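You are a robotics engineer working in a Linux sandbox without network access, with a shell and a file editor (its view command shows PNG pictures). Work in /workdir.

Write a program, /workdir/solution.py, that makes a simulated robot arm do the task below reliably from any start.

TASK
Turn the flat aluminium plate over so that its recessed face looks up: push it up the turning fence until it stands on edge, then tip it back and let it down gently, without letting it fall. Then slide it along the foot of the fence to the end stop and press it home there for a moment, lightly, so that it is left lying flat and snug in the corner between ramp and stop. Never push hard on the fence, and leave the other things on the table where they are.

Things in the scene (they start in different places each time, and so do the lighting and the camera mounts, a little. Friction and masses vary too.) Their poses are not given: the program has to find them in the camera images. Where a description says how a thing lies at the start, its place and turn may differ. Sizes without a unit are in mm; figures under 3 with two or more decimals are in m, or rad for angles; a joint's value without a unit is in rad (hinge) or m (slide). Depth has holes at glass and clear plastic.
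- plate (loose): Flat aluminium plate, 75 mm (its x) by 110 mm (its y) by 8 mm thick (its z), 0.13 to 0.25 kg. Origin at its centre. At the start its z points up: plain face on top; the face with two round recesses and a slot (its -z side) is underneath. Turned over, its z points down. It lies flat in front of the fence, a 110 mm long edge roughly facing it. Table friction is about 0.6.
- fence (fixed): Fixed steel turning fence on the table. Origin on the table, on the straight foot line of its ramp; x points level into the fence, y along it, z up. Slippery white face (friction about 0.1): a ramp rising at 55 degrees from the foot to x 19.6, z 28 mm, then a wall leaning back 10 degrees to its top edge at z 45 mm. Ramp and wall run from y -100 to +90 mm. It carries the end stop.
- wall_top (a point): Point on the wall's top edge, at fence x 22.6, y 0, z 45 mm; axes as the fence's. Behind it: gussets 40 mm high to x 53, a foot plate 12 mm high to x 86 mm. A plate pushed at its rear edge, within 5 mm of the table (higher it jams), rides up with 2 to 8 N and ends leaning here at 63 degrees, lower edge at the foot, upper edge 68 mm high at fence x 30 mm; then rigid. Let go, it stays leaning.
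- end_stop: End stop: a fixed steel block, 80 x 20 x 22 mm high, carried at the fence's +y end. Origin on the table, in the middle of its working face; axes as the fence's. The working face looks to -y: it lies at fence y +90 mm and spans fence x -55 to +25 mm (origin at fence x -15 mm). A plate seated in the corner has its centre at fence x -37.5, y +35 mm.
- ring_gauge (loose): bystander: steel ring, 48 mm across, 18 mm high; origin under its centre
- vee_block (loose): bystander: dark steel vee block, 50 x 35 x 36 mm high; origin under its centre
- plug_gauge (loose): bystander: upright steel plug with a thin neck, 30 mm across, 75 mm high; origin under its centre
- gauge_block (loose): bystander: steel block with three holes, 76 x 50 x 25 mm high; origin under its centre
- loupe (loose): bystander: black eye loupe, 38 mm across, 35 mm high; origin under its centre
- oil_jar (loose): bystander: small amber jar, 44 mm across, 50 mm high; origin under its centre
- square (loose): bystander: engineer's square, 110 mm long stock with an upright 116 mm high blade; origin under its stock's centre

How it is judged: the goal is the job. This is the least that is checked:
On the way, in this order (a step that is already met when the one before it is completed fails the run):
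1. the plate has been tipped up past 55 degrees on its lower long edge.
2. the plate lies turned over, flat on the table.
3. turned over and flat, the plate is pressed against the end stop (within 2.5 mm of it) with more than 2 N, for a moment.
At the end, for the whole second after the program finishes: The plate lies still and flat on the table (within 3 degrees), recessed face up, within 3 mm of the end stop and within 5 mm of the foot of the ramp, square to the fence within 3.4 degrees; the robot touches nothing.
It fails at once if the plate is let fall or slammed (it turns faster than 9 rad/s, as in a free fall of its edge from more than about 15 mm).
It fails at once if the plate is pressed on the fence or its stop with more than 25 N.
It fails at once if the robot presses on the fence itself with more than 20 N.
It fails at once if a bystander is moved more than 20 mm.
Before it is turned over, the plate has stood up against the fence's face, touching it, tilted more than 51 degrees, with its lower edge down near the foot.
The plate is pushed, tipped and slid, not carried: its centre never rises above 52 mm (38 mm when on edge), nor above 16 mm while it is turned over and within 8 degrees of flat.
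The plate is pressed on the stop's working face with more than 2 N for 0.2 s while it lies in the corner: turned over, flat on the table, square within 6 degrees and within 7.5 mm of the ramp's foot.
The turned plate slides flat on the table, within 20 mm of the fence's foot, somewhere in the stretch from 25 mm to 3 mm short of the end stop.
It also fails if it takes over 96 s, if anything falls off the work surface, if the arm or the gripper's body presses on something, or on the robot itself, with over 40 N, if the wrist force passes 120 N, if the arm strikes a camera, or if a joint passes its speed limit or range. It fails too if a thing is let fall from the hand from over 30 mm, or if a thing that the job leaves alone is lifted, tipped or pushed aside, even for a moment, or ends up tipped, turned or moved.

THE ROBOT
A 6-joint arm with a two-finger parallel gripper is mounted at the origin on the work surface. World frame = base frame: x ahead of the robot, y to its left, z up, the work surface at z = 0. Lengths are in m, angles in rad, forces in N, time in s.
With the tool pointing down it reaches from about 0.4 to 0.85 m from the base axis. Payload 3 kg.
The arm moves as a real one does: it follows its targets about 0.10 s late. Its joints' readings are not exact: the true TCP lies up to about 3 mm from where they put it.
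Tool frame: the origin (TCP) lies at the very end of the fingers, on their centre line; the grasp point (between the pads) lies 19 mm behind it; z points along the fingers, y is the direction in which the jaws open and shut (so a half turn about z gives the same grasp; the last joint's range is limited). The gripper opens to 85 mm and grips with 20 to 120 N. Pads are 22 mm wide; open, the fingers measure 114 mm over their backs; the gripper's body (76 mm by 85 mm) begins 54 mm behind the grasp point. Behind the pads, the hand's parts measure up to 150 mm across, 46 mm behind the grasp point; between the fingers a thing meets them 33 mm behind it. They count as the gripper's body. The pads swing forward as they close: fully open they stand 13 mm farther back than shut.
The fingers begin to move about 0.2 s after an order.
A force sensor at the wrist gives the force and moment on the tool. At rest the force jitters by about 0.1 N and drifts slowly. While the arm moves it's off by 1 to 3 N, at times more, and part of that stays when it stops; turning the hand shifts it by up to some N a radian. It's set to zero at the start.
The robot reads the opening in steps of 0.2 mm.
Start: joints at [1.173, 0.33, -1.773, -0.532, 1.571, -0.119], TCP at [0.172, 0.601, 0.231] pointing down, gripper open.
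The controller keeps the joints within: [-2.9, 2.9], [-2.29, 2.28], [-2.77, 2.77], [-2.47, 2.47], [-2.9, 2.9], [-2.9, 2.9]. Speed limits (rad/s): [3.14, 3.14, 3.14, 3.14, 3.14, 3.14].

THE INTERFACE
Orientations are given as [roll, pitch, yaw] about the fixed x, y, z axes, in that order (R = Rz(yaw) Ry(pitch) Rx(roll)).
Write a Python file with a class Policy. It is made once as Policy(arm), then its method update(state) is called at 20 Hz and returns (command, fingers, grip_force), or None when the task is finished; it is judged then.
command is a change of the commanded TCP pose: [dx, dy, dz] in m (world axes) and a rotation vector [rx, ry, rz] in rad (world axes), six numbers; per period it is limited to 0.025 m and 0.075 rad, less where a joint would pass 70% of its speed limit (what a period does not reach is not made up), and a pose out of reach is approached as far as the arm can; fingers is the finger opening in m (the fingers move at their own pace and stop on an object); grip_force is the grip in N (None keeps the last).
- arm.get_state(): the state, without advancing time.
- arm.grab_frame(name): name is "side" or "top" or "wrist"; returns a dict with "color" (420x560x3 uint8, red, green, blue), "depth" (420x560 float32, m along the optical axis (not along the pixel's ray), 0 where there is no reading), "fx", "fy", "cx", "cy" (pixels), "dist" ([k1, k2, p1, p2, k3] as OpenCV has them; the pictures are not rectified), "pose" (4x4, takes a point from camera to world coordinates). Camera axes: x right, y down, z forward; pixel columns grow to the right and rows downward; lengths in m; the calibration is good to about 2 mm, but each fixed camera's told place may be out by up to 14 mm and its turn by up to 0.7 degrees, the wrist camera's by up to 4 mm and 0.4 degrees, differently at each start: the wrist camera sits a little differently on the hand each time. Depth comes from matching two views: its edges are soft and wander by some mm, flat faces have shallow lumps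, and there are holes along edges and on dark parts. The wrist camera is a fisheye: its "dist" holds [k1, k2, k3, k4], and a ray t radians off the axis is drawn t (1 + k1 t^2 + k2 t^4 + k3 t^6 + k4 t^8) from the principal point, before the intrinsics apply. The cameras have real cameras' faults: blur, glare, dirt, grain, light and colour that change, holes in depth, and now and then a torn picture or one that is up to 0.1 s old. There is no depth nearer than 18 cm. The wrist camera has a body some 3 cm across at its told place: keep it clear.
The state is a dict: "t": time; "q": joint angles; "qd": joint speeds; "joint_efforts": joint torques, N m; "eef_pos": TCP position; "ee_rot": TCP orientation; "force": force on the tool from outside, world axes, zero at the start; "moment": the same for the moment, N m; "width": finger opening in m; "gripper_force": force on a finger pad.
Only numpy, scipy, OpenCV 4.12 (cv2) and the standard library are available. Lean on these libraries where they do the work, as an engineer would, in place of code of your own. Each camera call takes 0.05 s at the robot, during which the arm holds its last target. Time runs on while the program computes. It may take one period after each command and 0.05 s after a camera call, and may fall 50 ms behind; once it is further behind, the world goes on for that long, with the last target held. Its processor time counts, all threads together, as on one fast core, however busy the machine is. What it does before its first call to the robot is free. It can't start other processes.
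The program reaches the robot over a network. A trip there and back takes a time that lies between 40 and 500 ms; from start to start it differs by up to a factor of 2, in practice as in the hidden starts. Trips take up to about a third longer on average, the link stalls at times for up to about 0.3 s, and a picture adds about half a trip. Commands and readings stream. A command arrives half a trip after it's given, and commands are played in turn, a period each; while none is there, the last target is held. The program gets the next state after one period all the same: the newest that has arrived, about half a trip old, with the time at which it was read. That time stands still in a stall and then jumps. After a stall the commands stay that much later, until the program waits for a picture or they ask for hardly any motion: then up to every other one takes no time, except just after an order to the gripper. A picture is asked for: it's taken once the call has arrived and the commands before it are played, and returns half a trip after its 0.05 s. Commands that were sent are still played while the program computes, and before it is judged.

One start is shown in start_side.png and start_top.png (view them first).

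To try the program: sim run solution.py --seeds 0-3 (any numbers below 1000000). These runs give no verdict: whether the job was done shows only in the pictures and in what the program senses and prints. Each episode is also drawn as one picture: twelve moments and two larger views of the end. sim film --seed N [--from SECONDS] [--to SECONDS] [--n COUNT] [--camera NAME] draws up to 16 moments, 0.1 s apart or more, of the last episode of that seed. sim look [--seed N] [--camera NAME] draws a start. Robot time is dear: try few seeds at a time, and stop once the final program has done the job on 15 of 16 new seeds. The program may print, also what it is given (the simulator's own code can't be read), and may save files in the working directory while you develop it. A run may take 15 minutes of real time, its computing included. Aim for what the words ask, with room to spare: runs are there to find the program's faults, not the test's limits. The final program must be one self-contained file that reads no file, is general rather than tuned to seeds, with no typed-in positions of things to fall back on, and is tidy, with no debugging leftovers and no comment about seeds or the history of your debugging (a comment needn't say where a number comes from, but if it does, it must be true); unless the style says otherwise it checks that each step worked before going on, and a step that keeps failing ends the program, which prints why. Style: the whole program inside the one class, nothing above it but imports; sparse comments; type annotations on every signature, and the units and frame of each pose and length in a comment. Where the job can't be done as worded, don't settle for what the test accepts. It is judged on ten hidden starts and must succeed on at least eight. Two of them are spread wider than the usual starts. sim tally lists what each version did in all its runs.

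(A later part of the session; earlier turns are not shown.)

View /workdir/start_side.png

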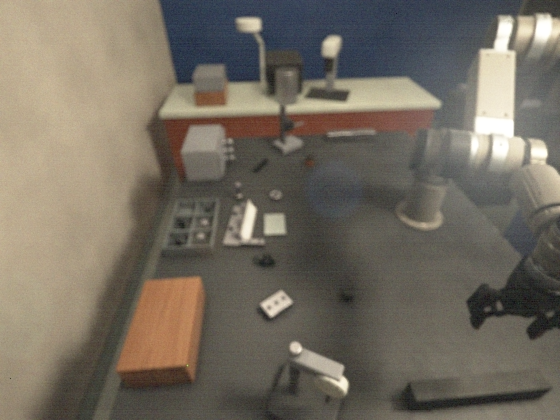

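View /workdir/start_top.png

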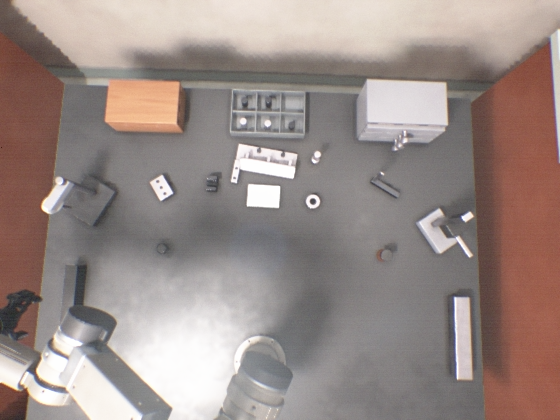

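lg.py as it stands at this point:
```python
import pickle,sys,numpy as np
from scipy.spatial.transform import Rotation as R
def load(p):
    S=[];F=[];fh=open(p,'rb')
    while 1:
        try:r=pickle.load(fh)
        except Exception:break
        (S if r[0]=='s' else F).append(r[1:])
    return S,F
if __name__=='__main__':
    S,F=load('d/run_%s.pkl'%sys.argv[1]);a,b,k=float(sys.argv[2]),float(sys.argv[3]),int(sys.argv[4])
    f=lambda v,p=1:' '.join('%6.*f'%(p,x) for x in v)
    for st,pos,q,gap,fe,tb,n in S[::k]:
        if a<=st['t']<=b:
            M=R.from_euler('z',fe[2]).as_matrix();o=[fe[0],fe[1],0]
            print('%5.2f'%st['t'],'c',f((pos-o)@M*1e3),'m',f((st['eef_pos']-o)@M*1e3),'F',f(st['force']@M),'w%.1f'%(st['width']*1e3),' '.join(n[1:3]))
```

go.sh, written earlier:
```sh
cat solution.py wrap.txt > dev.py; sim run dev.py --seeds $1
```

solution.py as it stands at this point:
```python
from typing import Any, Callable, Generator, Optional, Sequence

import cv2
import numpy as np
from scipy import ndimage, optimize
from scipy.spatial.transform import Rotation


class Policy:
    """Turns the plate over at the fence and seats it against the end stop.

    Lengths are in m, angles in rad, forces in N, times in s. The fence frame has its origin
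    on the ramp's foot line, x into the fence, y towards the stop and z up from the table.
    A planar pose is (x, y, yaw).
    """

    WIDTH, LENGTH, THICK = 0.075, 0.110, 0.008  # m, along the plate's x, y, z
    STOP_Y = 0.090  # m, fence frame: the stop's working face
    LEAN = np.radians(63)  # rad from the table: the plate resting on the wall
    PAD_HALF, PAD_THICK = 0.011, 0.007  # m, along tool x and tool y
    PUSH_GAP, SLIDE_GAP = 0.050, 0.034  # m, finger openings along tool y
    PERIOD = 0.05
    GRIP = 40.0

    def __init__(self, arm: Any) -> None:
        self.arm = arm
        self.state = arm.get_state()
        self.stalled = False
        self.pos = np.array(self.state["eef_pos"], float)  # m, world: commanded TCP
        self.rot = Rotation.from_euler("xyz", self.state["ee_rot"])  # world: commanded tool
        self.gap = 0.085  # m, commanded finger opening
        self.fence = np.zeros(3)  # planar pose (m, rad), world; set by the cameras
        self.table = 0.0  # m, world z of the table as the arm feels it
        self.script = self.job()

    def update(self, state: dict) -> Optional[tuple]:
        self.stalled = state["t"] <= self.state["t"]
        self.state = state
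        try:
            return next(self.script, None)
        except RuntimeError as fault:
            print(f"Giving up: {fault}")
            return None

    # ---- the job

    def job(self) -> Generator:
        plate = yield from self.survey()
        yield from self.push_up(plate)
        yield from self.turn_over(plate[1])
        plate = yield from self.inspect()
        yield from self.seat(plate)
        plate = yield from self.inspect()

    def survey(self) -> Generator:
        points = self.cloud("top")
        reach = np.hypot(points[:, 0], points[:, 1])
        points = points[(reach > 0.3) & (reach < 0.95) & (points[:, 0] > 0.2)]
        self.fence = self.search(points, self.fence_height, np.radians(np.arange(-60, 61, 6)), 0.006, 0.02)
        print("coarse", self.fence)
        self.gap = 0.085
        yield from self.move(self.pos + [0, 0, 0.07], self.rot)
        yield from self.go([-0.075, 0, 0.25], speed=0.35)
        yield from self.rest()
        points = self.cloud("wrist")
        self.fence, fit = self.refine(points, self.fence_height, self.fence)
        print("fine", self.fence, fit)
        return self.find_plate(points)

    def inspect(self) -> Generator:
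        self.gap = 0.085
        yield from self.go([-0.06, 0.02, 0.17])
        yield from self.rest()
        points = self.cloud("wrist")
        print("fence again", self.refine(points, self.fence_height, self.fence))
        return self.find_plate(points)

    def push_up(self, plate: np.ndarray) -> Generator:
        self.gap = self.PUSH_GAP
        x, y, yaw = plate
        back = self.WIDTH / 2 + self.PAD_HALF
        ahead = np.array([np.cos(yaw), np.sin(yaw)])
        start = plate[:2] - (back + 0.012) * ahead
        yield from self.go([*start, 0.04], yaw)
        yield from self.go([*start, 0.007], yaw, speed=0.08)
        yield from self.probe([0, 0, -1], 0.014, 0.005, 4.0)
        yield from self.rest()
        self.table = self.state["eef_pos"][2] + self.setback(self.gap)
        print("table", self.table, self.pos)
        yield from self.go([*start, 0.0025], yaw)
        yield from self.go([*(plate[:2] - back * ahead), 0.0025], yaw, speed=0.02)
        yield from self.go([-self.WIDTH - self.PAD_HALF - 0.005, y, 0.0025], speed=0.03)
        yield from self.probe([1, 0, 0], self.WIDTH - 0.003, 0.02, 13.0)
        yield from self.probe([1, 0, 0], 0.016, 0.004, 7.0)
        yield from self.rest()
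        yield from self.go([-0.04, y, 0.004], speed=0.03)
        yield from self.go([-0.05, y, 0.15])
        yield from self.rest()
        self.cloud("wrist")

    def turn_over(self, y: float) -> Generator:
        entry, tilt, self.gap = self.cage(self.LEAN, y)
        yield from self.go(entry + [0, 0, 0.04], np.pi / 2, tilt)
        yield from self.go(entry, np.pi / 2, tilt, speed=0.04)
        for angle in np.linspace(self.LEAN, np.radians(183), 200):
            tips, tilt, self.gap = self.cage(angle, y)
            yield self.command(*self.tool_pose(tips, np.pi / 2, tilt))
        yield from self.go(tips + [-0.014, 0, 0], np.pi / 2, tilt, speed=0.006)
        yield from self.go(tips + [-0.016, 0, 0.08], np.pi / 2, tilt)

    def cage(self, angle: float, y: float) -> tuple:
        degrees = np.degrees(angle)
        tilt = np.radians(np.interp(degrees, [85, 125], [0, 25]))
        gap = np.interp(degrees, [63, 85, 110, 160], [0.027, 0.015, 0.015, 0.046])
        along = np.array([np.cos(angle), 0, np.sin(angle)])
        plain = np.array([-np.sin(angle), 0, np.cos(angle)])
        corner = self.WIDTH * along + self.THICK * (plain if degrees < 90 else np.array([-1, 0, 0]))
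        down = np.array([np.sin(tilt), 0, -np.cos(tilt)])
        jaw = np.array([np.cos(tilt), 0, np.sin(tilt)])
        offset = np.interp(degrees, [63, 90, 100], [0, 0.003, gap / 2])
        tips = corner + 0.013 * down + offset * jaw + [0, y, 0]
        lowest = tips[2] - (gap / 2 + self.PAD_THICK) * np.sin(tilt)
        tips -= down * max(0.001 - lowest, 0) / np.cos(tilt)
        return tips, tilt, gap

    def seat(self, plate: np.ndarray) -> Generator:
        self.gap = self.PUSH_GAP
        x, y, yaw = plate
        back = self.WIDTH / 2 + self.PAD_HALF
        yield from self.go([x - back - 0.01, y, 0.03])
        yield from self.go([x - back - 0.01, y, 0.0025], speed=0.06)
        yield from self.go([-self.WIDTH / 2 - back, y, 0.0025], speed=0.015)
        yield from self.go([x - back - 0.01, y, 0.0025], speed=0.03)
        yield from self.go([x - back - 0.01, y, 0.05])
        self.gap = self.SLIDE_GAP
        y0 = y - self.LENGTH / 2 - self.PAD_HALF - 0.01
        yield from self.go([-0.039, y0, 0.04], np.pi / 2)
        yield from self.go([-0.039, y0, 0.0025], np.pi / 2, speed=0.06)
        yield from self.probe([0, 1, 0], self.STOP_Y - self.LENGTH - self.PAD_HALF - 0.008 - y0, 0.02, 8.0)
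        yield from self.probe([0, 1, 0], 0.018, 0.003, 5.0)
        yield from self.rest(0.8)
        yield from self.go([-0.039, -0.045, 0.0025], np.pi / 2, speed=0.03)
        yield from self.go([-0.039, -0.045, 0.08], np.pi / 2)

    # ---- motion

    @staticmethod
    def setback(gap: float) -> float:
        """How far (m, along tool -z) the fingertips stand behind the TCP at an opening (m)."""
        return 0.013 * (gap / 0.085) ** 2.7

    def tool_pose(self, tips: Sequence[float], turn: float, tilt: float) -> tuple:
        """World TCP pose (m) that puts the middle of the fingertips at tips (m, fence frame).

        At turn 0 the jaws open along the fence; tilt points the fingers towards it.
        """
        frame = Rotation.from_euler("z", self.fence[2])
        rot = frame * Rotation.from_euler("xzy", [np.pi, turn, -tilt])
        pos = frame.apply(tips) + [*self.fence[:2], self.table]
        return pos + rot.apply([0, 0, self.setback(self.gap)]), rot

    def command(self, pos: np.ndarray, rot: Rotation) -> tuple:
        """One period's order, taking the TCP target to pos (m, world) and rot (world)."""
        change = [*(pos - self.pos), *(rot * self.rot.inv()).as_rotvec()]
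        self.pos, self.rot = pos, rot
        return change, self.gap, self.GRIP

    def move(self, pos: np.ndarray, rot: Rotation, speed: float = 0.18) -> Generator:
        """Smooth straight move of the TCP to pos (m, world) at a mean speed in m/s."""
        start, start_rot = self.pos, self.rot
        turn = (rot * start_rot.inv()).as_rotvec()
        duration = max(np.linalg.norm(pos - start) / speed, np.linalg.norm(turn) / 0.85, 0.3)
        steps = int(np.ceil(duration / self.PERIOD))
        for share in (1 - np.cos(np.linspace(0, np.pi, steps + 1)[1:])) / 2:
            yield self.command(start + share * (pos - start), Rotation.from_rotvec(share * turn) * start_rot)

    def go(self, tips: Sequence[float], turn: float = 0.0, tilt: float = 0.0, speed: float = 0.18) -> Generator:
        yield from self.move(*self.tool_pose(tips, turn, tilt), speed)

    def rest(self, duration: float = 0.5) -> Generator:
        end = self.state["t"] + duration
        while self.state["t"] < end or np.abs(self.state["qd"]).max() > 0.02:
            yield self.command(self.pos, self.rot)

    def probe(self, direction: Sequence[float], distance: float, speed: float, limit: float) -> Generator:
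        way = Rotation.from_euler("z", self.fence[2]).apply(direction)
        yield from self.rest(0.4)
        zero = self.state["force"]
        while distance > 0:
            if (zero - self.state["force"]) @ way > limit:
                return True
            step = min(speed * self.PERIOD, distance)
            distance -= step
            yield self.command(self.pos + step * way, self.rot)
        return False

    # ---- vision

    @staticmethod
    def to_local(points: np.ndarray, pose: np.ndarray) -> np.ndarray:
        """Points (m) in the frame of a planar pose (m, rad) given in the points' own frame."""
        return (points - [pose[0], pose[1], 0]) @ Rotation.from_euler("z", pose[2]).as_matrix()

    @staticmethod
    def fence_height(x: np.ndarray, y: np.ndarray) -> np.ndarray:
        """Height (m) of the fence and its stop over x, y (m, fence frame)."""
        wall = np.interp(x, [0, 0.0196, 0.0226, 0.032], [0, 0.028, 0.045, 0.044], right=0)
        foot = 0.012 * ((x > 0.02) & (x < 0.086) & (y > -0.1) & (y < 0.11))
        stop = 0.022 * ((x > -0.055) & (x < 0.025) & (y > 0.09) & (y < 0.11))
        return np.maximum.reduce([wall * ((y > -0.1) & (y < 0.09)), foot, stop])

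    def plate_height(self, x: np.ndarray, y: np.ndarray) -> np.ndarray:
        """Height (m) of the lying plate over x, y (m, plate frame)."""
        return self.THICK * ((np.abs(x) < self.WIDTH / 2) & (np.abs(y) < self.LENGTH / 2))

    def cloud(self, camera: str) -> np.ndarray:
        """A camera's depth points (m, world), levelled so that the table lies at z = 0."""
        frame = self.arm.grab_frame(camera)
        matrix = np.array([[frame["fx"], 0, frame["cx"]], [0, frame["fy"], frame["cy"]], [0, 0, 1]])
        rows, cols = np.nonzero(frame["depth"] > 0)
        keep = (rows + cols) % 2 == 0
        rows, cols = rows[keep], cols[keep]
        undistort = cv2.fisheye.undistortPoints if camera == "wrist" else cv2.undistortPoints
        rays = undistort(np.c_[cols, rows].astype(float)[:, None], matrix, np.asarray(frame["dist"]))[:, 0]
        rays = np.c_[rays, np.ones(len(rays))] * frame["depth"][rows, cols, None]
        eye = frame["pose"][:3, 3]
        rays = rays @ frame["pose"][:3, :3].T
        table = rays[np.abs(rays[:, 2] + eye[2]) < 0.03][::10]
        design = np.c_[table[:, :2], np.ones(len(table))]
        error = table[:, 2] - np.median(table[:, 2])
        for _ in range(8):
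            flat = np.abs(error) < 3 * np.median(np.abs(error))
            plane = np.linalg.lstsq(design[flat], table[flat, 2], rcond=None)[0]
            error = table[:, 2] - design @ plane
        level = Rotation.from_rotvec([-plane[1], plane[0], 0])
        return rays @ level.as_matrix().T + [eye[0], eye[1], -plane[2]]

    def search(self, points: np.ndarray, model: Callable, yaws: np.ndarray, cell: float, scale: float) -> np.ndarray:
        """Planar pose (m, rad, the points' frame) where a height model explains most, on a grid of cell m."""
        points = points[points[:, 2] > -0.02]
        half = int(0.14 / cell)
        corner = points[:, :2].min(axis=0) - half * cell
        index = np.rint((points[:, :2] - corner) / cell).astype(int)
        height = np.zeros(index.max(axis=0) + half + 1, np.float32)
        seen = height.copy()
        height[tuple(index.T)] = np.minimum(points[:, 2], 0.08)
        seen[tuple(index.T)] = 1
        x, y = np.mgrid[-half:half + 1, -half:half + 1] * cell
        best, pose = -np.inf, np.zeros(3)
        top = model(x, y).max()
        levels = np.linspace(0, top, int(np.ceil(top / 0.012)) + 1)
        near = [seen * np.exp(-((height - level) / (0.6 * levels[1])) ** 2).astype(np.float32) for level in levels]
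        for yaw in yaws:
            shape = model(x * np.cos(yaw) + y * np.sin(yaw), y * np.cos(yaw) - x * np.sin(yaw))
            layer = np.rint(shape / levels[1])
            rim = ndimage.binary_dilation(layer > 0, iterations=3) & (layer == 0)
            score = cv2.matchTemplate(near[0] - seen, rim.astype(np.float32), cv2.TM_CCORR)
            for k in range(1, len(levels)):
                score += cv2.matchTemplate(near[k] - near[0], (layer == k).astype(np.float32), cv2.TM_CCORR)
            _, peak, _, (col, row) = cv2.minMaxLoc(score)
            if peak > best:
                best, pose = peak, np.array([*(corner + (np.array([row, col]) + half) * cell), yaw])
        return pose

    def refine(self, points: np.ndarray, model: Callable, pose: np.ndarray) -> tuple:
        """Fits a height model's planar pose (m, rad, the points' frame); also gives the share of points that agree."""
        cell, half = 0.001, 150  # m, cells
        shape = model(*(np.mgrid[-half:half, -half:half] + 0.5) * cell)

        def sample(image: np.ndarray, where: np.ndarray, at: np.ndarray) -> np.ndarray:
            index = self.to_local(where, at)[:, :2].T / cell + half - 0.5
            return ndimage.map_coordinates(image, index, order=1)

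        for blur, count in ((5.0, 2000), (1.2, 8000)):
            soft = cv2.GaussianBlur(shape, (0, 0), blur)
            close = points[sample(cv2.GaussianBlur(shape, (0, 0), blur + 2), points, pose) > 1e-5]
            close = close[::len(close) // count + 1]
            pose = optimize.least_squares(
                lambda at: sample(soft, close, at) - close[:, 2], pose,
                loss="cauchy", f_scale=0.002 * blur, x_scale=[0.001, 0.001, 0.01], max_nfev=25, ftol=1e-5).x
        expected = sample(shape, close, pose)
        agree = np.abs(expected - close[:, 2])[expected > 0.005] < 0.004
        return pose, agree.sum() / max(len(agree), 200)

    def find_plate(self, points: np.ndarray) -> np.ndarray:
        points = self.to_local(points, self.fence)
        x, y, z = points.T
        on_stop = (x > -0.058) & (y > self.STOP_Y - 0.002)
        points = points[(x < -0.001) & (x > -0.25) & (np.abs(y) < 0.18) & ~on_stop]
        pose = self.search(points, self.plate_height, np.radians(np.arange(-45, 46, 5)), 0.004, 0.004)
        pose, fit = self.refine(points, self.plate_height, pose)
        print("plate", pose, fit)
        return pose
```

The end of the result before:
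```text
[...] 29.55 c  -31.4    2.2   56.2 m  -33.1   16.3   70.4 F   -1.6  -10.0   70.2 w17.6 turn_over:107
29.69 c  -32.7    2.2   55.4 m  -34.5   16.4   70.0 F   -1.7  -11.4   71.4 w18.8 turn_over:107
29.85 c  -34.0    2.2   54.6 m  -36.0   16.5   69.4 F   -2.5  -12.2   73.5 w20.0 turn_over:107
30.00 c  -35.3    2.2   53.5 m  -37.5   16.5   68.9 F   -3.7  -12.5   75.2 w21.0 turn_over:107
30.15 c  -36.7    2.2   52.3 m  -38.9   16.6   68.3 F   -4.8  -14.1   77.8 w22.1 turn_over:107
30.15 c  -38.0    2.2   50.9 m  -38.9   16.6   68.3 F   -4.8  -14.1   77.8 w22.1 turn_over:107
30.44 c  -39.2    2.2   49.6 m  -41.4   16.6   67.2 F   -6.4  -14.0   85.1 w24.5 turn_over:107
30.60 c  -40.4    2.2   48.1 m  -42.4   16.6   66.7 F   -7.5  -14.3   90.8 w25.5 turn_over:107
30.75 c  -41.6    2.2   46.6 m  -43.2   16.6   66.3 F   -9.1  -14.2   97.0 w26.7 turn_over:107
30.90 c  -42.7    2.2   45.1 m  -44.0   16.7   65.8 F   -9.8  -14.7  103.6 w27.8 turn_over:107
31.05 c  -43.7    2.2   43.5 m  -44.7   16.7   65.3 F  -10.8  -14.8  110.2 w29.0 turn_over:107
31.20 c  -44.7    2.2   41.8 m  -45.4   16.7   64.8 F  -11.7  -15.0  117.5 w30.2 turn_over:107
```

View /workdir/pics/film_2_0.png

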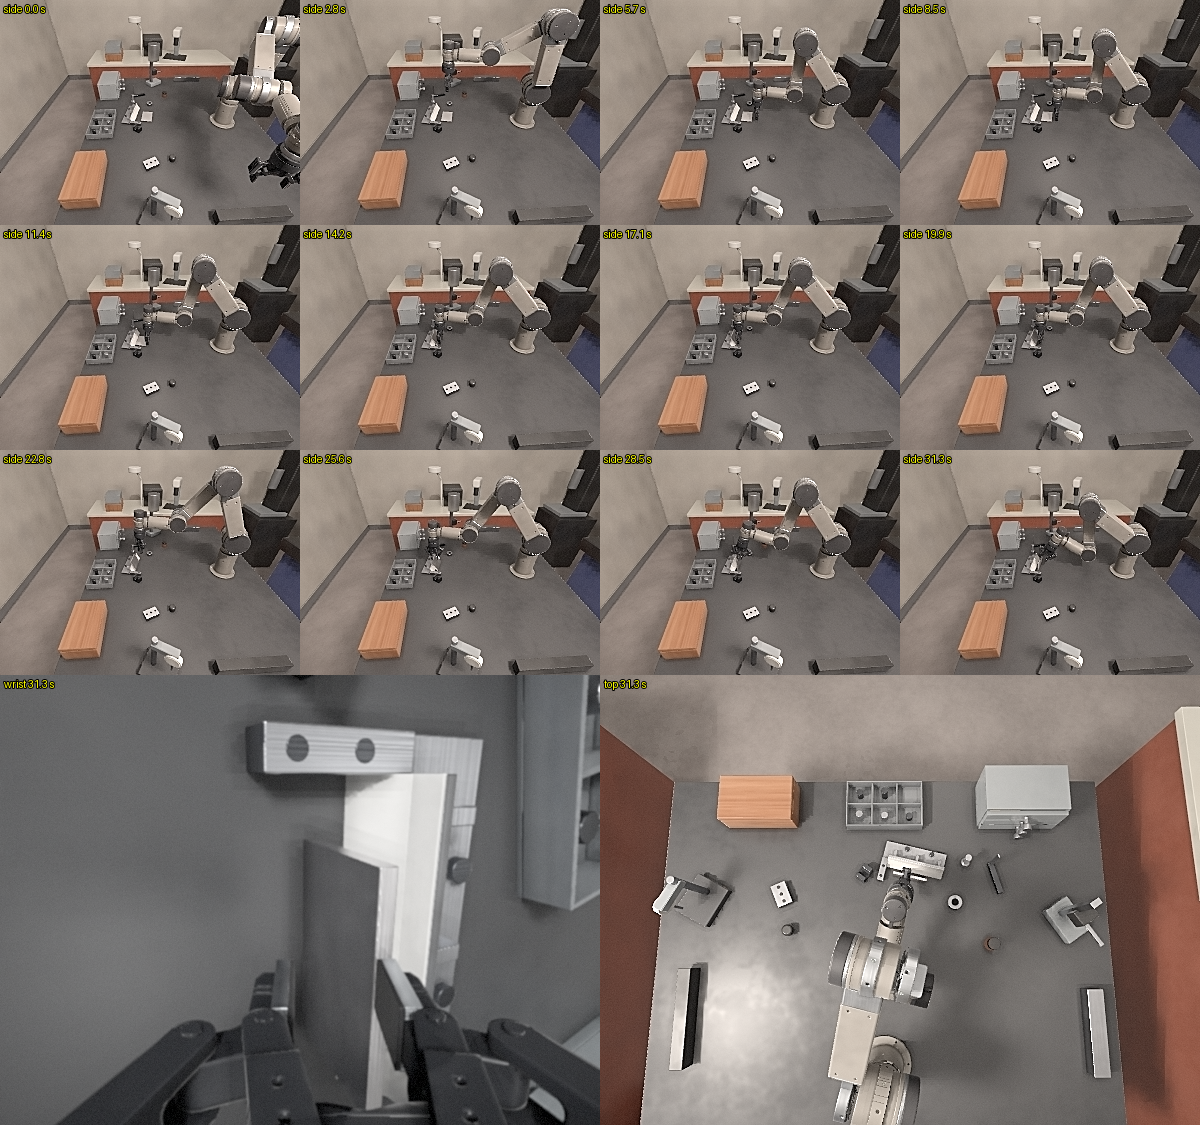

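```bash
cd /workdir; python3 - <<'E'
s=open('solution.py').read()
s=s.replace('''speed=0.35)
        yield from self.rest()
''','''speed=0.26)
        yield from self.rest(0.8)
        print("sync", self.state["eef_pos"] - self.pos)
''')
s=s.replace('''        try:
            return next''','''        try:
            if np.linalg.norm(state["force"]) > 45:
                raise RuntimeError("force")
            return next''')
s=s.replace("0.0025","0.002").replace("0.014, 0.005, 4.0","0.014, 0.003, 3.0")
open('solution.py','w').write(s)
E
sh go.sh 0; python3 lg.py 349019 6 70 4
```

```text
seed 0: ran (56.72 s)
  peaks (forces smoothed over 0.04 s; joint_speed as a share of its limit): {'wrist_N': 26.9, 'joint_speed': 0.45}
  printed:
    coarse [ 0.626  -0.0948 -0.2094]
    LOG d/run_349019
    sync [0.     0.0002 0.0005]
    fine [ 0.6147 -0.095  -0.2265] 0.8993576017130621
    plate [-0.0789  0.0024  0.0927] 0.9950062421972534
    table 0.00010442388243177281 [ 0.4784 -0.0669 -0.0039]
    fence again (array([ 0.6149, -0.0949, -0.2276]), np.float64(0.8949032003160806))
    plate [-0.0446  0.005   0.0146] 1.0
    fence again (array([ 0.6146, -0.0954, -0.2255]), np.float64(0.8952487841376731))
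    plate [-0.0394  0.0347  0.0017] 1.0
seed 0 drawn, picture: /workdir/pics/film_3_0.png
1 run
 6.05 c -139.2   -3.3    4.9 m -138.4   -3.0   23.9 F    1.2   -0.9    0.3 w50.0 push_up:88 go:181
 6.24 c -139.2   -3.3    3.9 m -142.4   -2.8    5.1 F    0.6   -1.0   -0.9 w50.0 push_up:89 probe:190
 6.45 c -139.2   -3.3    3.9 m -140.3   -2.9    4.0 F    1.2   -0.8   -0.0 w50.0 push_up:89 probe:190
 6.65 c -139.2   -3.3    3.6 m -139.5   -3.0    4.3 F    1.2   -0.9   -0.1 w50.0 push_up:89 probe:197
 6.85 c -139.2   -3.3    3.0 m -139.5   -3.0    4.0 F    1.0   -0.7   -0.4 w50.0 push_up:89 probe:197
 7.05 c -139.2   -3.3    2.4 m -139.2   -3.0    3.5 F    1.1   -0.9   -0.0 w50.0 push_up:89 probe:197
 7.25 c -139.2   -3.3    1.8 m -139.2   -3.0    2.9 F    1.0   -0.7   -0.3 w50.0 push_up:89 probe:197
 7.45 c -139.2   -3.3    1.2 m -139.1   -3.0    2.3 F    1.2   -0.8   -0.1 w50.0 push_up:89 probe:197
 7.65 c -139.2   -3.3    0.6 m -139.2   -3.0    1.7 F    1.3   -0.8   -0.1 w50.0 push_up:89 probe:197
 7.85 c -139.2   -3.3   -0.0 m -139.2   -3.0    1.1 F    1.4   -0.7   -0.2 w50.0 push_up:89 probe:197
 8.04 c -139.2   -3.3   -0.6 m -139.1   -3.0    0.5 F    1.3   -0.6   -0.1 w50.0 push_up:89 probe:197
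 8.24 c -139.2   -3.3   -1.2 m -139.2   -3.0   -0.0 F    1.3   -0.7    0.1 w50.0 push_up:89 probe:197
 8.45 c -139.2   -3.3   -1.8 m -139.2   -3.0   -0.7 F    1.2   -0.8    0.3 w50.0 push_up:89 probe:197
 8.65 c -139.2   -3.3   -2.4 m -139.2   -3.0   -1.3 F    1.4   -1.1   -0.1 w50.0 push_up:89 probe:197
 8.85 c -139.2   -3.3   -3.0 m -139.2   -3.0   -1.9 F    1.2   -0.8   -0.1 w50.0 push_up:89 probe:197
 9.05 c -139.2   -3.3   -3.6 m -139.2   -3.0   -2.5 F    1.1   -1.1    0.0 w50.0 push_up:89 probe:197
 9.25 c -139.2   -3.3   -3.9 m -139.1   -3.0   -2.9 F   -3.8   -0.8    8.2 w50.0 push_up:90 rest:186
 9.45 c -139.2   -3.3   -3.9 m -139.0   -3.0   -3.0 F   -8.8   -0.5   14.7 w50.0 push_up:90 rest:186
 9.65 c -139.2   -3.3   -3.9 m -139.0   -3.0   -3.0 F   -8.9   -0.6   14.8 w50.0 push_up:90 rest:186
 9.84 c -139.2   -3.3   -1.7 m -139.0   -3.0   -3.0 F   -8.8   -0.6   14.8 w50.0 push_up:93 go:181
10.04 c -138.4   -3.2   -1.0 m -138.9   -3.0   -2.9 F   -2.9   -0.7    5.8 w50.0 push_up:94 go:181
10.25 c -133.2   -2.7   -1.0 m -138.9   -3.0   -2.3 F    0.7   -0.9    0.1 w50.0 push_up:94 go:181
10.44 c -128.0   -2.2   -1.0 m -133.5   -3.4   -1.1 F    0.9   -0.5    0.0 w50.0 push_up:94 go:181
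10.65 c -126.6   -2.1   -1.0 m -127.9   -3.8   -0.6 F    1.6   -1.1    0.3 w50.0 push_up:95 go:181
10.84 c -122.3   -1.5   -1.0 m -126.4   -3.8   -0.5 F    1.0   -1.0    0.0 w50.0 push_up:95 go:181
11.05 c -114.7   -0.6   -1.0 m -121.9   -2.4   -0.2 F    0.7   -0.9   -0.8 w50.0 push_up:95 go:181
11.25 c -105.7    0.5   -1.0 m -113.8   -0.7    0.8 F    0.1   -1.0   -0.7 w50.0 push_up:95 go:181
11.45 c  -97.6    1.5   -1.0 m -104.1    0.7    2.3 F   -0.1   -1.3    0.1 w50.0 push_up:95 go:181
11.64 c  -92.3    2.2   -1.0 m  -96.6    1.7    1.7 F   -4.0   -1.8    8.2 w50.0 push_up:95 go:181
11.85 c  -91.0    2.4   -1.0 m  -91.1    2.4    1.6 F   -3.9   -1.8    7.6 w50.0 push_up:96 probe:190
12.05 c  -91.0    2.4   -1.0 m  -89.7    2.5    1.6 F   -3.9   -1.6    7.3 w50.0 push_up:96 probe:190
12.25 c  -90.0    2.4   -1.0 m  -89.7    2.5    1.6 F   -3.8   -1.5    7.4 w50.0 push_up:96 probe:197
12.44 c  -86.0    2.4   -1.0 m  -88.7    2.5    1.8 F   -2.5   -0.8    4.5 w50.0 push_up:96 probe:197
12.64 c  -82.0    2.4   -1.0 m  -85.0    2.3    1.5 F   -8.3   -1.5    9.8 w50.0 push_up:96 probe:197
12.85 c  -78.0    2.4   -1.0 m  -81.0    2.1    1.4 F   -8.1   -1.2    9.4 w50.0 push_up:96 probe:197
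13.05 c  -74.0    2.4   -1.0 m  -77.0    2.3    1.4 F   -6.0   -2.3    7.3 w50.0 push_up:96 probe:197
13.25 c  -70.0    2.4   -1.0 m  -73.0    2.6    1.4 F   -4.8   -1.4    5.4 w50.0 push_up:96 probe:197
13.45 c  -66.0    2.4   -1.0 m  -69.1    2.6    1.3 F   -4.2   -0.9    4.4 w50.0 push_up:96 probe:197
13.65 c  -62.0    2.4   -1.0 m  -65.2    2.6    1.0 F   -4.8   -1.4    5.4 w50.0 push_up:96 probe:197
13.85 c  -58.0    2.4   -1.0 m  -61.7    2.6    0.7 F  -11.9   -1.6    9.9 w50.0 push_up:96 probe:197
14.05 c  -54.0    2.4   -1.0 m  -57.5    2.6    0.7 F   -3.7   -0.7    1.4 w50.0 push_up:96 probe:197
14.25 c  -50.0    2.4   -1.0 m  -53.5    2.6    0.6 F   -3.2   -1.0    1.6 w50.0 push_up:96 probe:197
14.45 c  -46.0    2.4   -1.0 m  -49.5    2.6    0.2 F   -2.9   -1.2    3.5 w50.0 push_up:96 probe:197
14.65 c  -42.0    2.4   -1.0 m  -45.7    2.6   -0.1 F   -3.9   -1.3    5.0 w50.0 push_up:96 probe:197
14.85 c  -38.0    2.4   -1.0 m  -41.8    2.6   -0.3 F   -3.4   -1.2    4.2 w50.0 push_up:96 probe:197
15.04 c  -34.0    2.4   -1.0 m  -38.1    2.6   -0.4 F   -2.9   -1.2    3.1 w50.0 push_up:96 probe:197
15.25 c  -30.0    2.4   -1.0 m  -34.0    2.6   -0.6 F   -1.1   -1.0    1.0 w50.0 push_up:96 probe:197
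15.45 c  -26.0    2.4   -1.0 m  -29.9    2.6   -0.5 F   -0.5   -0.9    0.0 w50.0 push_up:96 probe:197
15.65 c  -22.0    2.4   -1.0 m  -25.9    2.6   -0.5 F    0.0   -1.3   -0.4 w50.0 push_up:96 probe:197
15.85 c  -19.0    2.4   -1.0 m  -21.9    2.6   -0.5 F   -0.6   -0.9   -0.3 w50.0 push_up:97 probe:190
16.05 c  -19.0    2.4   -1.0 m  -19.0    2.6   -0.5 F   -0.5   -0.9   -0.4 w50.0 push_up:97 probe:190
16.25 c  -18.8    2.4   -1.0 m  -19.0    2.6   -0.5 F   -0.6   -0.8   -0.3 w50.0 push_up:97 probe:197
16.40 c  -18.0    2.4   -1.0 m  -19.0    2.6   -0.5 F   -0.7   -0.9   -0.3 w50.0 push_up:97 probe:197
16.65 c  -17.2    2.4   -1.0 m  -18.0    2.6   -0.3 F   -1.1   -0.7    1.3 w50.0 push_up:97 probe:197
16.85 c  -16.4    2.4   -1.0 m  -17.4    2.5   -0.5 F   -3.3   -0.5    4.1 w50.0 push_up:97 probe:197
17.04 c  -15.6    2.4   -1.0 m  -16.7    2.5   -0.5 F   -2.7   -1.0    3.3 w50.0 push_up:97 probe:197
17.24 c  -15.0    2.4   -1.0 m  -16.1    2.5   -0.6 F   -8.8   -0.8    7.1 w50.0 push_up:98 rest:186
17.45 c  -15.0    2.4   -1.0 m  -15.8    2.5   -0.8 F  -19.8   -1.5   15.5 w50.0 push_up:98 rest:186
17.65 c  -15.0    2.4   -1.0 m  -15.8    2.5   -0.9 F  -20.4   -1.7   15.8 w50.0 push_up:98 rest:186
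17.84 c  -16.9    2.4   -0.8 m  -15.8    2.5   -0.9 F  -20.4   -1.6   15.9 w50.0 push_up:99 go:181
18.05 c  -24.1    2.4   -0.3 m  -15.8    2.5   -0.9 F  -20.4   -1.6   15.9 w50.0 push_up:99 go:181
18.25 c  -33.1    2.4    0.4 m  -23.1    2.8   -3.0 F    2.6   -1.8    1.8 w50.0 push_up:99 go:181
18.45 c  -39.2    2.4    0.9 m  -33.1    3.3   -1.0 F    1.0   -1.2    0.2 w50.0 push_up:99 go:181
18.65 c  -40.3    2.4    5.9 m  -39.1    3.5    0.8 F    0.9   -0.8   -0.3 w50.0 push_up:100 go:181
18.85 c  -42.8    2.4   41.5 m  -38.8    3.5    8.4 F    1.4   -0.7   -0.3 w50.0 push_up:100 go:181
19.05 c  -46.4    2.4   94.0 m  -41.1    3.6   42.3 F    1.3   -1.4   -0.6 w50.0 push_up:100 go:181
19.24 c  -49.3    2.4  136.1 m  -44.9    3.8   91.5 F    0.3   -1.1    0.6 w50.0 push_up:100 go:181
19.45 c  -50.0    2.4  147.0 m  -51.5    4.1  132.9 F    0.6   -0.6    0.8 w50.0 push_up:101 rest:186
19.65 c  -50.0    2.4  147.0 m  -51.8    4.1  146.1 F    1.3   -0.6    0.4 w50.0 push_up:101 rest:186
19.85 c  -50.0    2.4  147.0 m  -50.8    4.0  146.9 F    1.1   -1.0   -0.0 w50.0 push_up:101 rest:186
20.20 c  -49.4    2.4  146.6 m  -50.1    3.1  147.5 F    1.3   -1.0    0.2 w50.0 turn_over:106 go:181
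20.39 c  -45.1    2.4  143.8 m  -49.3    2.7  148.3 F    1.2   -0.9    0.1 w50.0 turn_over:106 go:181
20.60 c  -36.9    2.4  138.5 m  -44.8    2.4  147.9 F    1.6   -0.8    0.1 w27.0 turn_over:106 go:181
20.80 c  -25.9    2.4  131.3 m  -37.9    2.1  141.4 F    0.6   -1.2   -0.2 w27.0 turn_over:106 go:181
21.00 c  -13.2    2.4  123.0 m  -26.7    1.6  134.4 F    0.4   -0.8    0.1 w27.0 turn_over:106 go:181
21.20 c   -0.3    2.4  114.7 m  -13.9    1.0  126.3 F    1.0   -0.4    0.7 w27.0 turn_over:106 go:181
21.39 c   11.3    2.4  107.1 m   -1.5    0.4  118.4 F    0.1    0.3   -0.3 w27.0 turn_over:106 go:181
21.59 c   20.3    2.4  101.3 m   10.3   -0.1  110.9 F    0.1    0.4   -0.3 w27.0 turn_over:106 go:181
21.80 c   25.7    2.4   97.8 m   20.0   -0.6  105.1 F    0.1    0.5    0.1 w27.0 turn_over:106 go:181
22.00 c   26.9    2.4   96.7 m   25.6   -0.8  101.9 F   -0.4    0.4    0.3 w27.0 turn_over:107 go:181
22.20 c   26.9    2.4   91.1 m   26.8   -0.8   98.8 F   -0.2    0.2   -0.1 w27.0 turn_over:107 go:181
22.40 c   26.9    2.4   80.1 m   28.0    0.0   92.8 F   -0.5    0.5    0.2 w27.0 turn_over:107 go:181
22.60 c   26.9    2.4   67.9 m   29.7    1.6   83.0 F   -0.8    0.1    0.3 w27.0 turn_over:107 go:181
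22.80 c   26.9    2.4   59.2 m   28.1    2.2   69.3 F   -0.2    0.6   -0.3 w27.0 turn_over:107 go:181
23.00 c   26.9    2.4   57.0 m   27.3    2.3   60.0 F   -0.4   -0.2    0.1 w27.0 turn_over:110
23.20 c   24.2    2.4   58.1 m   26.8    2.6   57.5 F   -0.4    0.0    0.3 w27.0 turn_over:110
23.40 c   21.4    2.4   59.1 m   22.7    2.8   54.4 F   -0.3    0.1   -0.6 w26.3 turn_over:110
23.60 c   18.6    2.4   60.0 m   20.7    2.8   57.5 F    0.6    0.1   -0.3 w25.1 turn_over:110
23.80 c   15.8    2.4   60.7 m   18.4    3.0   59.9 F    0.3    0.2   -0.3 w23.7 turn_over:110
24.00 c   12.9    2.4   61.4 m   16.1    3.1   61.1 F    0.1   -0.2   -0.1 w22.3 turn_over:110
24.06 c   10.1    2.4   61.8 m   15.4    3.1   61.3 F    0.3    0.1   -0.4 w22.1 turn_over:110
24.40 c    7.2    2.4   62.2 m   12.8    3.2   61.9 F    0.6   -0.0    0.0 w20.4 turn_over:110
24.60 c    4.3    2.4   62.3 m   10.3    3.3   62.3 F   -0.0    0.4    0.3 w19.8 turn_over:110
24.80 c    1.4    2.4   62.4 m    7.4    3.4   62.7 F   -0.6    0.5    0.1 w18.6 turn_over:110
25.00 c   -1.2    2.4   62.4 m    4.5    3.5   62.9 F   -0.2   -0.0   -0.1 w17.2 turn_over:110
25.20 c   -3.8    2.4   62.2 m    1.6    3.6   62.9 F    0.1    0.1   -0.0 w15.9 turn_over:110
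25.40 c   -5.7    2.4   62.3 m   -0.7    3.7   64.1 F   -0.0    0.1    0.0 w15.1 turn_over:110
25.60 c   -7.4    2.4   62.3 m   -2.2    3.1   67.0 F    0.2   -0.2   -0.3 w15.1 turn_over:110
25.80 c   -9.2    2.4   62.3 m   -3.9    3.1   67.9 F   -0.4   -0.0    0.0 w15.1 turn_over:110
26.00 c  -10.9    2.4   62.3 m   -6.1    2.9   66.5 F   -0.2    0.1    0.3 w15.1 turn_over:110
26.20 c  -13.3    2.4   62.0 m   -7.8    2.9   66.5 F   -0.1   -0.3   -0.4 w15.1 turn_over:110
26.40 c  -16.1    2.4   61.6 m   -9.6    2.9   66.4 F    0.1   -0.3   -0.0 w15.1 turn_over:110
26.60 c  -18.9    2.4   61.0 m  -11.9    2.9   66.2 F   -0.4   -0.1    0.1 w15.1 turn_over:110
26.80 c  -21.6    2.4   60.3 m  -14.6    2.9   65.7 F   -0.2   -0.2    0.0 w15.1 turn_over:110
26.92 c  -23.9    2.4   59.6 m  -16.3    2.9   65.4 F   -0.0    0.2   -0.4 w15.1 turn_over:110
27.20 c  -25.8    2.4   58.9 m  -20.1    2.9   64.5 F   -0.6    0.1    0.1 w15.1 turn_over:110
27.40 c  -27.7    2.4   58.1 m  -22.5    2.9   63.7 F   -0.1    0.2    0.1 w15.1 turn_over:110
27.60 c  -29.6    2.4   57.3 m  -24.5    2.9   63.0 F   -0.5    0.4    0.2 w16.5 turn_over:110
27.80 c  -31.4    2.4   56.3 m  -26.4    2.9   62.2 F   -0.5    0.3    0.0 w17.8 turn_over:110
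28.00 c  -33.1    2.4   55.3 m  -28.2    2.9   61.4 F   -0.6    0.2    0.1 w19.4 turn_over:110
28.20 c  -34.9    2.4   54.0 m  -30.0    2.9   60.5 F   -0.7    0.2   -0.4 w21.0 turn_over:110
28.39 c  -36.7    2.4   52.4 m  -31.7    2.9   59.5 F   -0.2    0.3    0.1 w22.3 turn_over:110
28.42 c  -38.4    2.4   50.6 m  -31.9    2.9   59.3 F   -0.9    0.2    0.5 w22.5 turn_over:110
28.79 c  -40.1    2.4   48.7 m  -36.0    2.7   54.3 F   -0.6    0.4    0.2 w25.3 turn_over:110
29.00 c  -41.6    2.4   46.8 m  -37.9    2.6   51.9 F   -0.5    0.3    0.4 w26.7 turn_over:110
29.20 c  -43.0    2.4   44.7 m  -39.7    2.6   49.8 F   -0.8   -0.1    0.2 w28.0 turn_over:110
29.39 c  -44.4    2.4   42.5 m  -41.2    2.6   47.9 F   -1.0    0.3   -0.3 w29.6 turn_over:110
29.60 c  -45.6    2.4   40.2 m  -42.7    2.6   45.7 F   -1.3    0.4   -0.4 w31.2 turn_over:110
29.80 c  -46.7    2.4   37.9 m  -44.1    2.6   43.5 F   -1.2    0.7   -0.0 w32.5 turn_over:110
30.00 c  -47.8    2.4   35.4 m  -45.4    2.6   41.3 F   -1.2    0.6   -0.3 w34.1 turn_over:110
30.15 c  -48.7    2.4   32.9 m  -46.2    2.6   39.6 F   -1.2    0.3    0.1 w35.3 turn_over:110
30.40 c  -49.4    2.4   30.3 m  -47.7    2.5   36.4 F   -0.2    0.5   -0.6 w37.0 turn_over:110
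30.60 c  -50.1    2.4   27.6 m  -49.1    2.6   33.6 F   -0.2    0.1   -0.5 w38.6 turn_over:110
30.80 c  -50.6    2.4   24.9 m  -50.5    2.6   30.7 F   -0.5    0.2   -0.6 w40.0 turn_over:110
31.00 c  -51.0    2.4   22.1 m  -51.6    2.6   27.8 F   -1.1   -0.0   -0.2 w41.6 turn_over:110
31.20 c  -51.9    2.4   19.1 m  -51.1    2.6   25.7 F   -1.0    0.2   -0.3 w43.1 turn_over:110
31.40 c  -52.8    2.4   16.1 m  -51.1    2.6   23.1 F   -0.8    0.0   -0.5 w44.5 turn_over:110
31.59 c  -53.6    2.4   13.0 m  -51.7    2.8   20.4 F   -0.7   -0.1   -0.6 w46.1 turn_over:110
31.80 c  -55.0    2.4   11.5 m  -52.6    2.9   17.3 F   -0.4   -0.2   -0.6 w46.1 turn_over:110
31.82 c  -57.0    2.4   11.5 m  -52.7    2.9   17.1 F   -0.3    0.0   -0.5 w46.1 turn_over:110
32.20 c  -58.9    2.4   11.5 m  -54.1    2.4   12.3 F   -0.5    0.3   -0.8 w46.1 turn_over:110
32.40 c  -60.6    2.4   11.5 m  -53.9    2.3   13.5 F   -0.3    0.5   -0.6 w46.1 turn_over:110
32.60 c  -62.2    2.4   11.5 m  -57.4    2.5   12.7 F   -0.5   -0.3   -0.7 w46.1 turn_over:110
32.80 c  -63.7    2.4   11.5 m  -59.7    2.6   12.4 F   -0.1   -0.0    0.3 w46.1 turn_over:110
33.00 c  -64.7    2.4   11.5 m  -61.7    2.8   12.2 F   -0.3   -0.0    0.5 w46.1 turn_over:111 go:181
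33.19 c  -65.1    2.4   11.5 m  -63.2    2.8   12.1 F    0.2    0.3    0.4 w46.1 turn_over:111 go:181
33.40 c  -65.9    2.4   11.5 m  -64.6    2.6   12.1 F    0.0    0.4    0.2 w46.1 turn_over:111 go:181
33.59 c  -67.2    2.4   11.5 m  -65.2    2.3   12.1 F    0.1    0.4    0.1 w46.1 turn_over:111 go:181
33.80 c  -68.7    2.4   11.5 m  -66.2    2.4   12.1 F    0.3    0.3    0.1 w46.1 turn_over:111 go:181
34.00 c  -70.5    2.4   11.5 m  -67.5    2.4   12.1 F    0.2   -0.1    0.3 w46.1 turn_over:111 go:181
34.20 c  -72.4    2.4   11.5 m  -69.2    2.5   12.1 F    0.1    0.1   -0.1 w46.1 turn_over:111 go:181
34.40 c  -74.2    2.4   11.5 m  -71.0    2.6   12.1 F    0.3    0.0   -0.2 w46.1 turn_over:111 go:181
34.60 c  -75.8    2.4   11.5 m  -72.9    2.7   12.1 F    0.1    0.0    0.2 w46.1 turn_over:111 go:181
34.80 c  -77.2    2.4   11.5 m  -74.7    2.8   12.1 F   -0.0    0.3    0.1 w46.1 turn_over:111 go:181
35.00 c  -78.1    2.4   11.5 m  -76.2    2.2   12.1 F    0.1    0.1   -0.2 w46.1 turn_over:111 go:181
35.20 c  -78.6    2.4   11.5 m  -77.5    2.2   12.1 F   -0.1    0.3   -0.1 w46.1 turn_over:111 go:181
35.40 c  -78.9    2.4   20.9 m  -78.3    2.3   12.1 F    0.0    0.1   -0.2 w46.1 turn_over:112 go:181
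35.60 c  -80.2    2.4   71.5 m  -79.3    2.6   11.7 F    0.2   -0.0   -0.7 w46.1 turn_over:112 go:181
35.79 c  -80.6    2.4   91.6 m  -80.5    2.7   41.5 F    0.0    1.0   -0.8 w46.1 inspect:75 go:181
36.00 c  -79.9    3.1   94.2 m  -80.9    2.7   86.3 F    0.0    0.1    2.0 w46.1 inspect:75 go:181
36.20 c  -78.1    4.6   99.8 m  -80.7    2.4   91.7 F   -0.3    0.1   -0.1 w50.8 inspect:75 go:181
36.40 c  -75.5    6.8  107.9 m  -81.1    0.8   94.7 F   -0.2    0.6   -0.6 w78.8 inspect:75 go:181
36.59 c  -72.4    9.4  117.8 m  -80.5    2.4  100.0 F   -0.1    0.6   -0.1 w85.1 inspect:75 go:181
36.80 c  -69.1   12.2  128.3 m  -77.6    4.9  109.0 F    0.5    0.1   -0.0 w85.1 inspect:75 go:181
37.00 c  -65.9   15.0  138.4 m  -74.3    7.6  118.8 F    1.5   -0.1    0.4 w85.1 inspect:75 go:181
37.20 c  -63.2   17.3  147.0 m  -71.0    8.9  129.1 F    1.4   -1.8    0.2 w85.1 inspect:75 go:181
37.40 c  -61.2   19.0  153.3 m  -68.2   14.1  138.3 F    1.5   -0.7    0.2 w85.1 inspect:75 go:181
37.60 c  -60.1   19.9  156.7 m  -66.1   18.4  145.7 F    1.1   -0.9   -0.6 w85.1 inspect:75 go:181
37.80 c  -60.0   20.0  157.1 m  -64.5   19.8  150.5 F    1.0   -0.8    0.1 w85.1 inspect:76 rest:186
38.00 c  -60.0   20.0  157.1 m  -62.4   20.3  154.3 F    1.3   -0.7   -0.1 w85.1 inspect:76 rest:186
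38.20 c  -60.0   20.0  157.1 m  -60.8   20.3  156.5 F    1.4   -1.3    0.3 w85.1 inspect:76 rest:186
38.54 c  -63.6   18.7  146.1 m  -60.2   20.2  157.4 F    1.7   -1.0    0.0 w85.1 seat:133 go:181
38.74 c  -77.3   14.0  104.7 m  -60.5   18.8  152.1 F    1.6   -0.4    1.3 w80.6 seat:133 go:181
38.94 c  -93.5    8.3   55.9 m  -73.4   14.1  110.8 F    1.9   -0.5    0.0 w52.3 seat:133 go:181
39.14 c -102.7    5.2   28.3 m  -88.9    8.4   62.1 F    0.7   -0.9   -0.9 w50.0 seat:133 go:181
39.34 c -103.1    5.0   21.2 m  -98.0    5.2   34.5 F    0.8   -0.4   -0.4 w50.0 seat:134 go:181
39.54 c -103.1    5.0    4.8 m -100.7    5.1   23.7 F    1.3   -1.1    0.2 w50.0 seat:134 go:181
39.74 c -103.0    5.0   -1.0 m -104.6    5.3    4.9 F    1.3   -1.3   -0.4 w50.0 seat:135 go:181
39.94 c -101.2    5.0   -1.0 m -105.2    5.3   -1.6 F    1.4   -0.7   -0.2 w50.0 seat:135 go:181
40.14 c  -97.4    5.0   -1.0 m -100.7    5.1    0.3 F    1.1   -1.1   -0.1 w50.0 seat:135 go:181
40.34 c  -92.8    5.0   -1.0 m  -96.7    4.9    0.3 F    1.2   -1.1   -0.0 w50.0 seat:135 go:181
40.54 c  -88.7    5.0   -1.0 m  -92.4    4.8   -0.1 F    1.3   -0.9    0.2 w50.0 seat:135 go:181
40.74 c  -86.3    5.0   -1.0 m  -88.6    4.6   -0.3 F   -1.6   -0.8    2.6 w50.0 seat:135 go:181
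40.94 c  -87.1    5.0   -1.0 m  -86.3    4.5   -0.4 F   -2.2   -0.7    2.7 w50.0 seat:136 go:181
41.14 c  -94.6    5.0   -1.0 m  -86.0    4.5   -0.4 F   -1.9   -0.7    2.2 w50.0 seat:136 go:181
41.34 c -102.0    5.0   -1.0 m  -94.4    4.8   -2.5 F    1.5   -0.6   -0.1 w50.0 seat:136 go:181
41.53 c -103.1    5.0   11.0 m -102.5    5.2   -2.8 F    0.9   -1.0   -0.1 w50.0 seat:137 go:181
41.74 c -103.1    5.0   47.0 m -101.7    5.2   14.0 F    1.8   -0.8   -0.9 w50.0 seat:137 go:181
41.94 c -101.3    2.8   46.8 m -100.8    5.1   47.6 F    1.5   -1.4    1.4 w50.0 seat:140 go:181
42.14 c  -96.0   -3.4   46.1 m -102.7    5.1   47.0 F    1.4   -0.2   -0.3 w38.0 seat:140 go:181
42.34 c  -87.9  -13.1   45.1 m  -98.2   -0.7   48.4 F    1.8   -0.8    0.6 w33.9 seat:140 go:181
42.53 c  -77.8  -25.0   43.8 m  -90.2   -9.5   48.0 F    0.2   -1.0    0.0 w33.9 seat:140 go:181
42.74 c  -67.0  -37.8   42.5 m  -79.7  -21.8   46.7 F    1.3   -0.5    0.1 w33.9 seat:140 go:181
42.93 c  -56.6  -50.1   41.2 m  -69.3  -34.1   45.5 F    0.2    0.4   -0.3 w33.9 seat:140 go:181
43.14 c  -47.9  -60.4   40.1 m  -58.5  -46.8   44.2 F    0.2    0.5   -0.3 w33.9 seat:140 go:181
43.34 c  -41.8  -67.6   39.4 m  -49.7  -57.1   43.1 F   -0.2    0.1    0.1 w33.9 seat:140 go:181
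43.54 c  -39.1  -70.9   39.0 m  -43.6  -64.2   42.3 F   -0.2    0.1   -0.3 w33.9 seat:140 go:181
43.74 c  -39.0  -71.0   34.2 m  -40.6  -67.7   41.8 F   -0.6    0.3    0.3 w33.9 seat:141 go:181
43.88 c  -39.0  -71.0   17.7 m  -40.5  -69.0   38.0 F    0.5   -0.2    0.8 w33.9 seat:141 go:181
44.14 c  -39.0  -71.0    3.2 m  -39.8  -70.3   24.3 F   -0.2    0.7    0.8 w33.9 seat:141 go:181
44.34 c  -39.0  -71.0    1.0 m  -39.5  -70.7    8.2 F   -1.1   -0.0   -0.8 w33.9 seat:142 probe:190
44.53 c  -39.0  -71.0    1.0 m  -39.3  -70.7    1.4 F   -0.1    0.4   -0.2 w33.9 seat:142 probe:190
44.73 c  -39.0  -69.0    1.0 m  -39.0  -70.5    1.5 F   -0.4    0.3   -0.1 w33.9 seat:142 probe:197
44.94 c  -39.0  -65.0    1.0 m  -39.0  -70.5    1.5 F   -0.3    0.3   -0.0 w33.9 seat:142 probe:197
45.14 c  -39.0  -61.0    1.0 m  -38.8  -68.9    1.6 F   -0.5   -0.4    0.1 w33.9 seat:142 probe:197
45.33 c  -39.0  -57.0    1.0 m  -38.5  -62.9    1.7 F   -0.2    0.3   -0.2 w33.9 seat:142 probe:197
45.54 c  -39.0  -53.0    1.0 m  -38.3  -57.7    1.7 F   -0.1   -0.4   -0.3 w33.9 seat:142 probe:197
45.74 c  -39.0  -49.0    1.0 m  -38.2  -53.5    1.7 F   -0.4   -0.7   -0.5 w33.9 seat:142 probe:197
45.93 c  -39.0  -45.0    1.0 m  -38.1  -49.6    1.8 F   -0.4   -0.3   -0.7 w33.9 seat:142 probe:197
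46.14 c  -39.0  -41.0    1.0 m  -38.1  -45.4    1.8 F   -0.2   -0.6   -0.4 w33.9 seat:142 probe:197
46.33 c  -39.0  -39.0    1.0 m  -38.1  -41.5    1.8 F   -0.3   -0.8   -1.0 w33.9 seat:143 probe:190
46.54 c  -39.0  -39.0    1.0 m  -38.8  -38.7    1.4 F    0.2   -2.3    1.6 w33.9 seat:143 probe:190
46.73 c  -39.0  -38.7    1.0 m  -39.1  -38.7    1.2 F    0.5   -1.3    0.5 w33.9 seat:143 probe:197
46.94 c  -39.0  -38.1    1.0 m  -39.1  -38.6    1.2 F    0.2   -1.6    0.5 w33.9 seat:143 probe:197
47.14 c  -39.0  -37.5    1.0 m  -39.1  -38.0    1.3 F   -0.1   -1.6    0.8 w33.9 seat:143 probe:197
47.33 c  -39.0  -36.9    1.0 m  -39.2  -37.4    1.2 F   -0.3   -1.5    0.9 w33.9 seat:143 probe:197
47.53 c  -39.0  -36.3    1.0 m  -39.1  -36.8    1.2 F   -0.1   -1.9    0.6 w33.9 seat:143 probe:197
47.74 c  -39.0  -35.7    1.0 m  -39.2  -36.2    1.2 F   -0.3   -1.6    0.8 w33.9 seat:143 probe:197
47.94 c  -39.0  -35.1    1.0 m  -39.2  -35.6    1.2 F    0.0   -1.5    0.7 w33.9 seat:143 probe:197
48.14 c  -39.0  -34.5    1.0 m  -39.2  -35.0    1.2 F   -0.4   -1.6    0.5 w33.9 seat:143 probe:197
48.34 c  -39.0  -33.9    1.0 m  -39.2  -34.4    1.2 F   -0.0   -1.6    0.5 w33.9 seat:143 probe:197
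48.53 c  -39.0  -33.3    1.0 m  -39.2  -33.8    1.2 F   -0.3   -1.7    0.7 w33.9 seat:143 probe:197
48.74 c  -39.0  -32.7    1.0 m  -39.2  -33.2    1.2 F   -0.0   -1.5    0.7 w33.9 seat:143 probe:197
48.93 c  -39.0  -32.1    1.0 m  -39.2  -32.6    1.2 F   -0.0   -1.4    0.8 w33.9 seat:143 probe:197
49.14 c  -39.0  -31.5    1.0 m  -39.3  -32.0    1.2 F   -0.5   -1.3    0.8 w33.9 seat:143 probe:197
49.33 c  -39.0  -30.9    1.0 m  -39.1  -31.4    1.6 F   -0.2   -0.4   -0.3 w33.9 seat:143 probe:197
49.53 c  -39.0  -30.3    1.0 m  -39.0  -30.8    1.8 F   -0.2   -0.9   -0.2 w33.9 seat:143 probe:197
49.74 c  -39.0  -29.7    1.0 m  -39.0  -30.2    1.8 F   -0.1   -0.9   -0.3 w33.9 seat:143 probe:197
49.94 c  -39.0  -29.1    1.0 m  -39.1  -29.6    1.7 F   -0.1   -1.0   -0.2 w33.9 seat:143 probe:197
50.14 c  -39.0  -28.5    1.0 m  -39.1  -29.0    1.8 F    0.1   -0.9   -0.2 w33.9 seat:143 probe:197
50.34 c  -39.0  -27.9    1.0 m  -39.1  -28.4    1.8 F    0.0   -0.8   -0.2 w33.9 seat:143 probe:197
50.54 c  -39.0  -27.3    1.0 m  -39.1  -27.8    1.8 F   -0.2   -0.9   -0.4 w33.9 seat:143 probe:197
50.73 c  -39.0  -26.7    1.0 m  -39.1  -27.2    1.8 F   -0.2   -1.9   -0.2 w33.9 seat:143 probe:197
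50.94 c  -39.0  -26.3    1.0 m  -39.1  -27.1    1.8 F   -0.5   -6.1   -0.2 w33.9 seat:144 rest:186
51.13 c  -39.0  -26.3    1.0 m  -39.1  -27.1    1.8 F   -0.9   -6.1   -0.2 w33.9 seat:144 rest:186
51.34 c  -39.0  -26.3    1.0 m  -39.1  -27.1    1.8 F   -0.8   -6.1   -0.2 w33.9 seat:144 rest:186
51.54 c  -39.0  -26.3    1.0 m  -39.1  -27.1    1.7 F   -0.9   -6.1   -0.2 w33.9 seat:144 rest:186
51.74 c  -39.0  -26.5    1.0 m  -39.1  -27.1    1.8 F   -0.8   -6.1   -0.2 w33.9 seat:145 go:181
51.94 c  -39.0  -32.3    1.0 m  -39.1  -27.1    1.8 F   -0.9   -6.2   -0.3 w33.9 seat:145 go:181
52.13 c  -39.0  -41.0    1.0 m  -39.1  -27.5    1.7 F   -0.2    0.3    0.1 w33.9 seat:145 go:181
52.34 c  -39.0  -45.0    1.0 m  -38.9  -37.2    1.8 F   -0.4    0.2    0.0 w33.9 seat:145 go:181
52.54 c  -39.0  -45.0   33.2 m  -38.8  -43.7    1.9 F   -0.9    0.1   -2.0 w33.9 seat:146 go:181
52.74 c  -39.0  -45.0   76.7 m  -36.4  -44.8   33.1 F    0.2    0.9   -0.6 w33.9 seat:146 go:181
52.94 c  -39.3  -44.0   80.3 m  -37.3  -44.8   75.3 F   -0.2   -0.0    1.3 w33.9 inspect:75 go:181
53.14 c  -40.8  -39.4   85.7 m  -38.3  -44.6   81.0 F   -0.0    0.7    0.6 w37.6 inspect:75 go:181
53.34 c  -43.3  -31.8   94.8 m  -38.5  -44.3   87.3 F   -0.4   -0.6   -0.1 w66.6 inspect:75 go:181
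53.53 c  -46.4  -22.0  106.6 m  -40.9  -37.8   95.7 F    1.0   -0.7   -0.8 w85.1 inspect:75 go:181
53.74 c  -49.9  -11.1  119.7 m  -44.1  -27.7  107.8 F    0.4    0.3    0.4 w85.1 inspect:75 go:181
53.94 c  -53.4   -0.4  132.6 m  -47.5  -16.7  120.9 F    1.1   -0.0   -0.5 w85.1 inspect:75 go:181
54.14 c  -56.4    9.0  143.9 m  -51.2   -5.8  133.6 F    1.2   -1.4    0.1 w85.1 inspect:75 go:181
54.34 c  -58.7   15.9  152.1 m  -55.4    3.8  143.8 F    1.0   -0.4   -0.2 w85.1 inspect:75 go:181
54.54 c  -59.8   19.5  156.5 m  -59.1   10.9  150.8 F    1.4   -0.9    0.1 w85.1 inspect:75 go:181
54.74 c  -60.0   20.0  157.1 m  -61.3   14.8  154.4 F    1.0   -0.9    0.2 w85.1 inspect:76 rest:186
54.94 c  -60.0   20.0  157.1 m  -60.7   17.9  156.4 F    1.0   -1.0   -0.1 w85.1 inspect:76 rest:186
55.13 c  -60.0   20.0  157.1 m  -60.3   19.7  157.2 F    1.2   -1.2   -0.3 w85.1 inspect:76 rest:186
```

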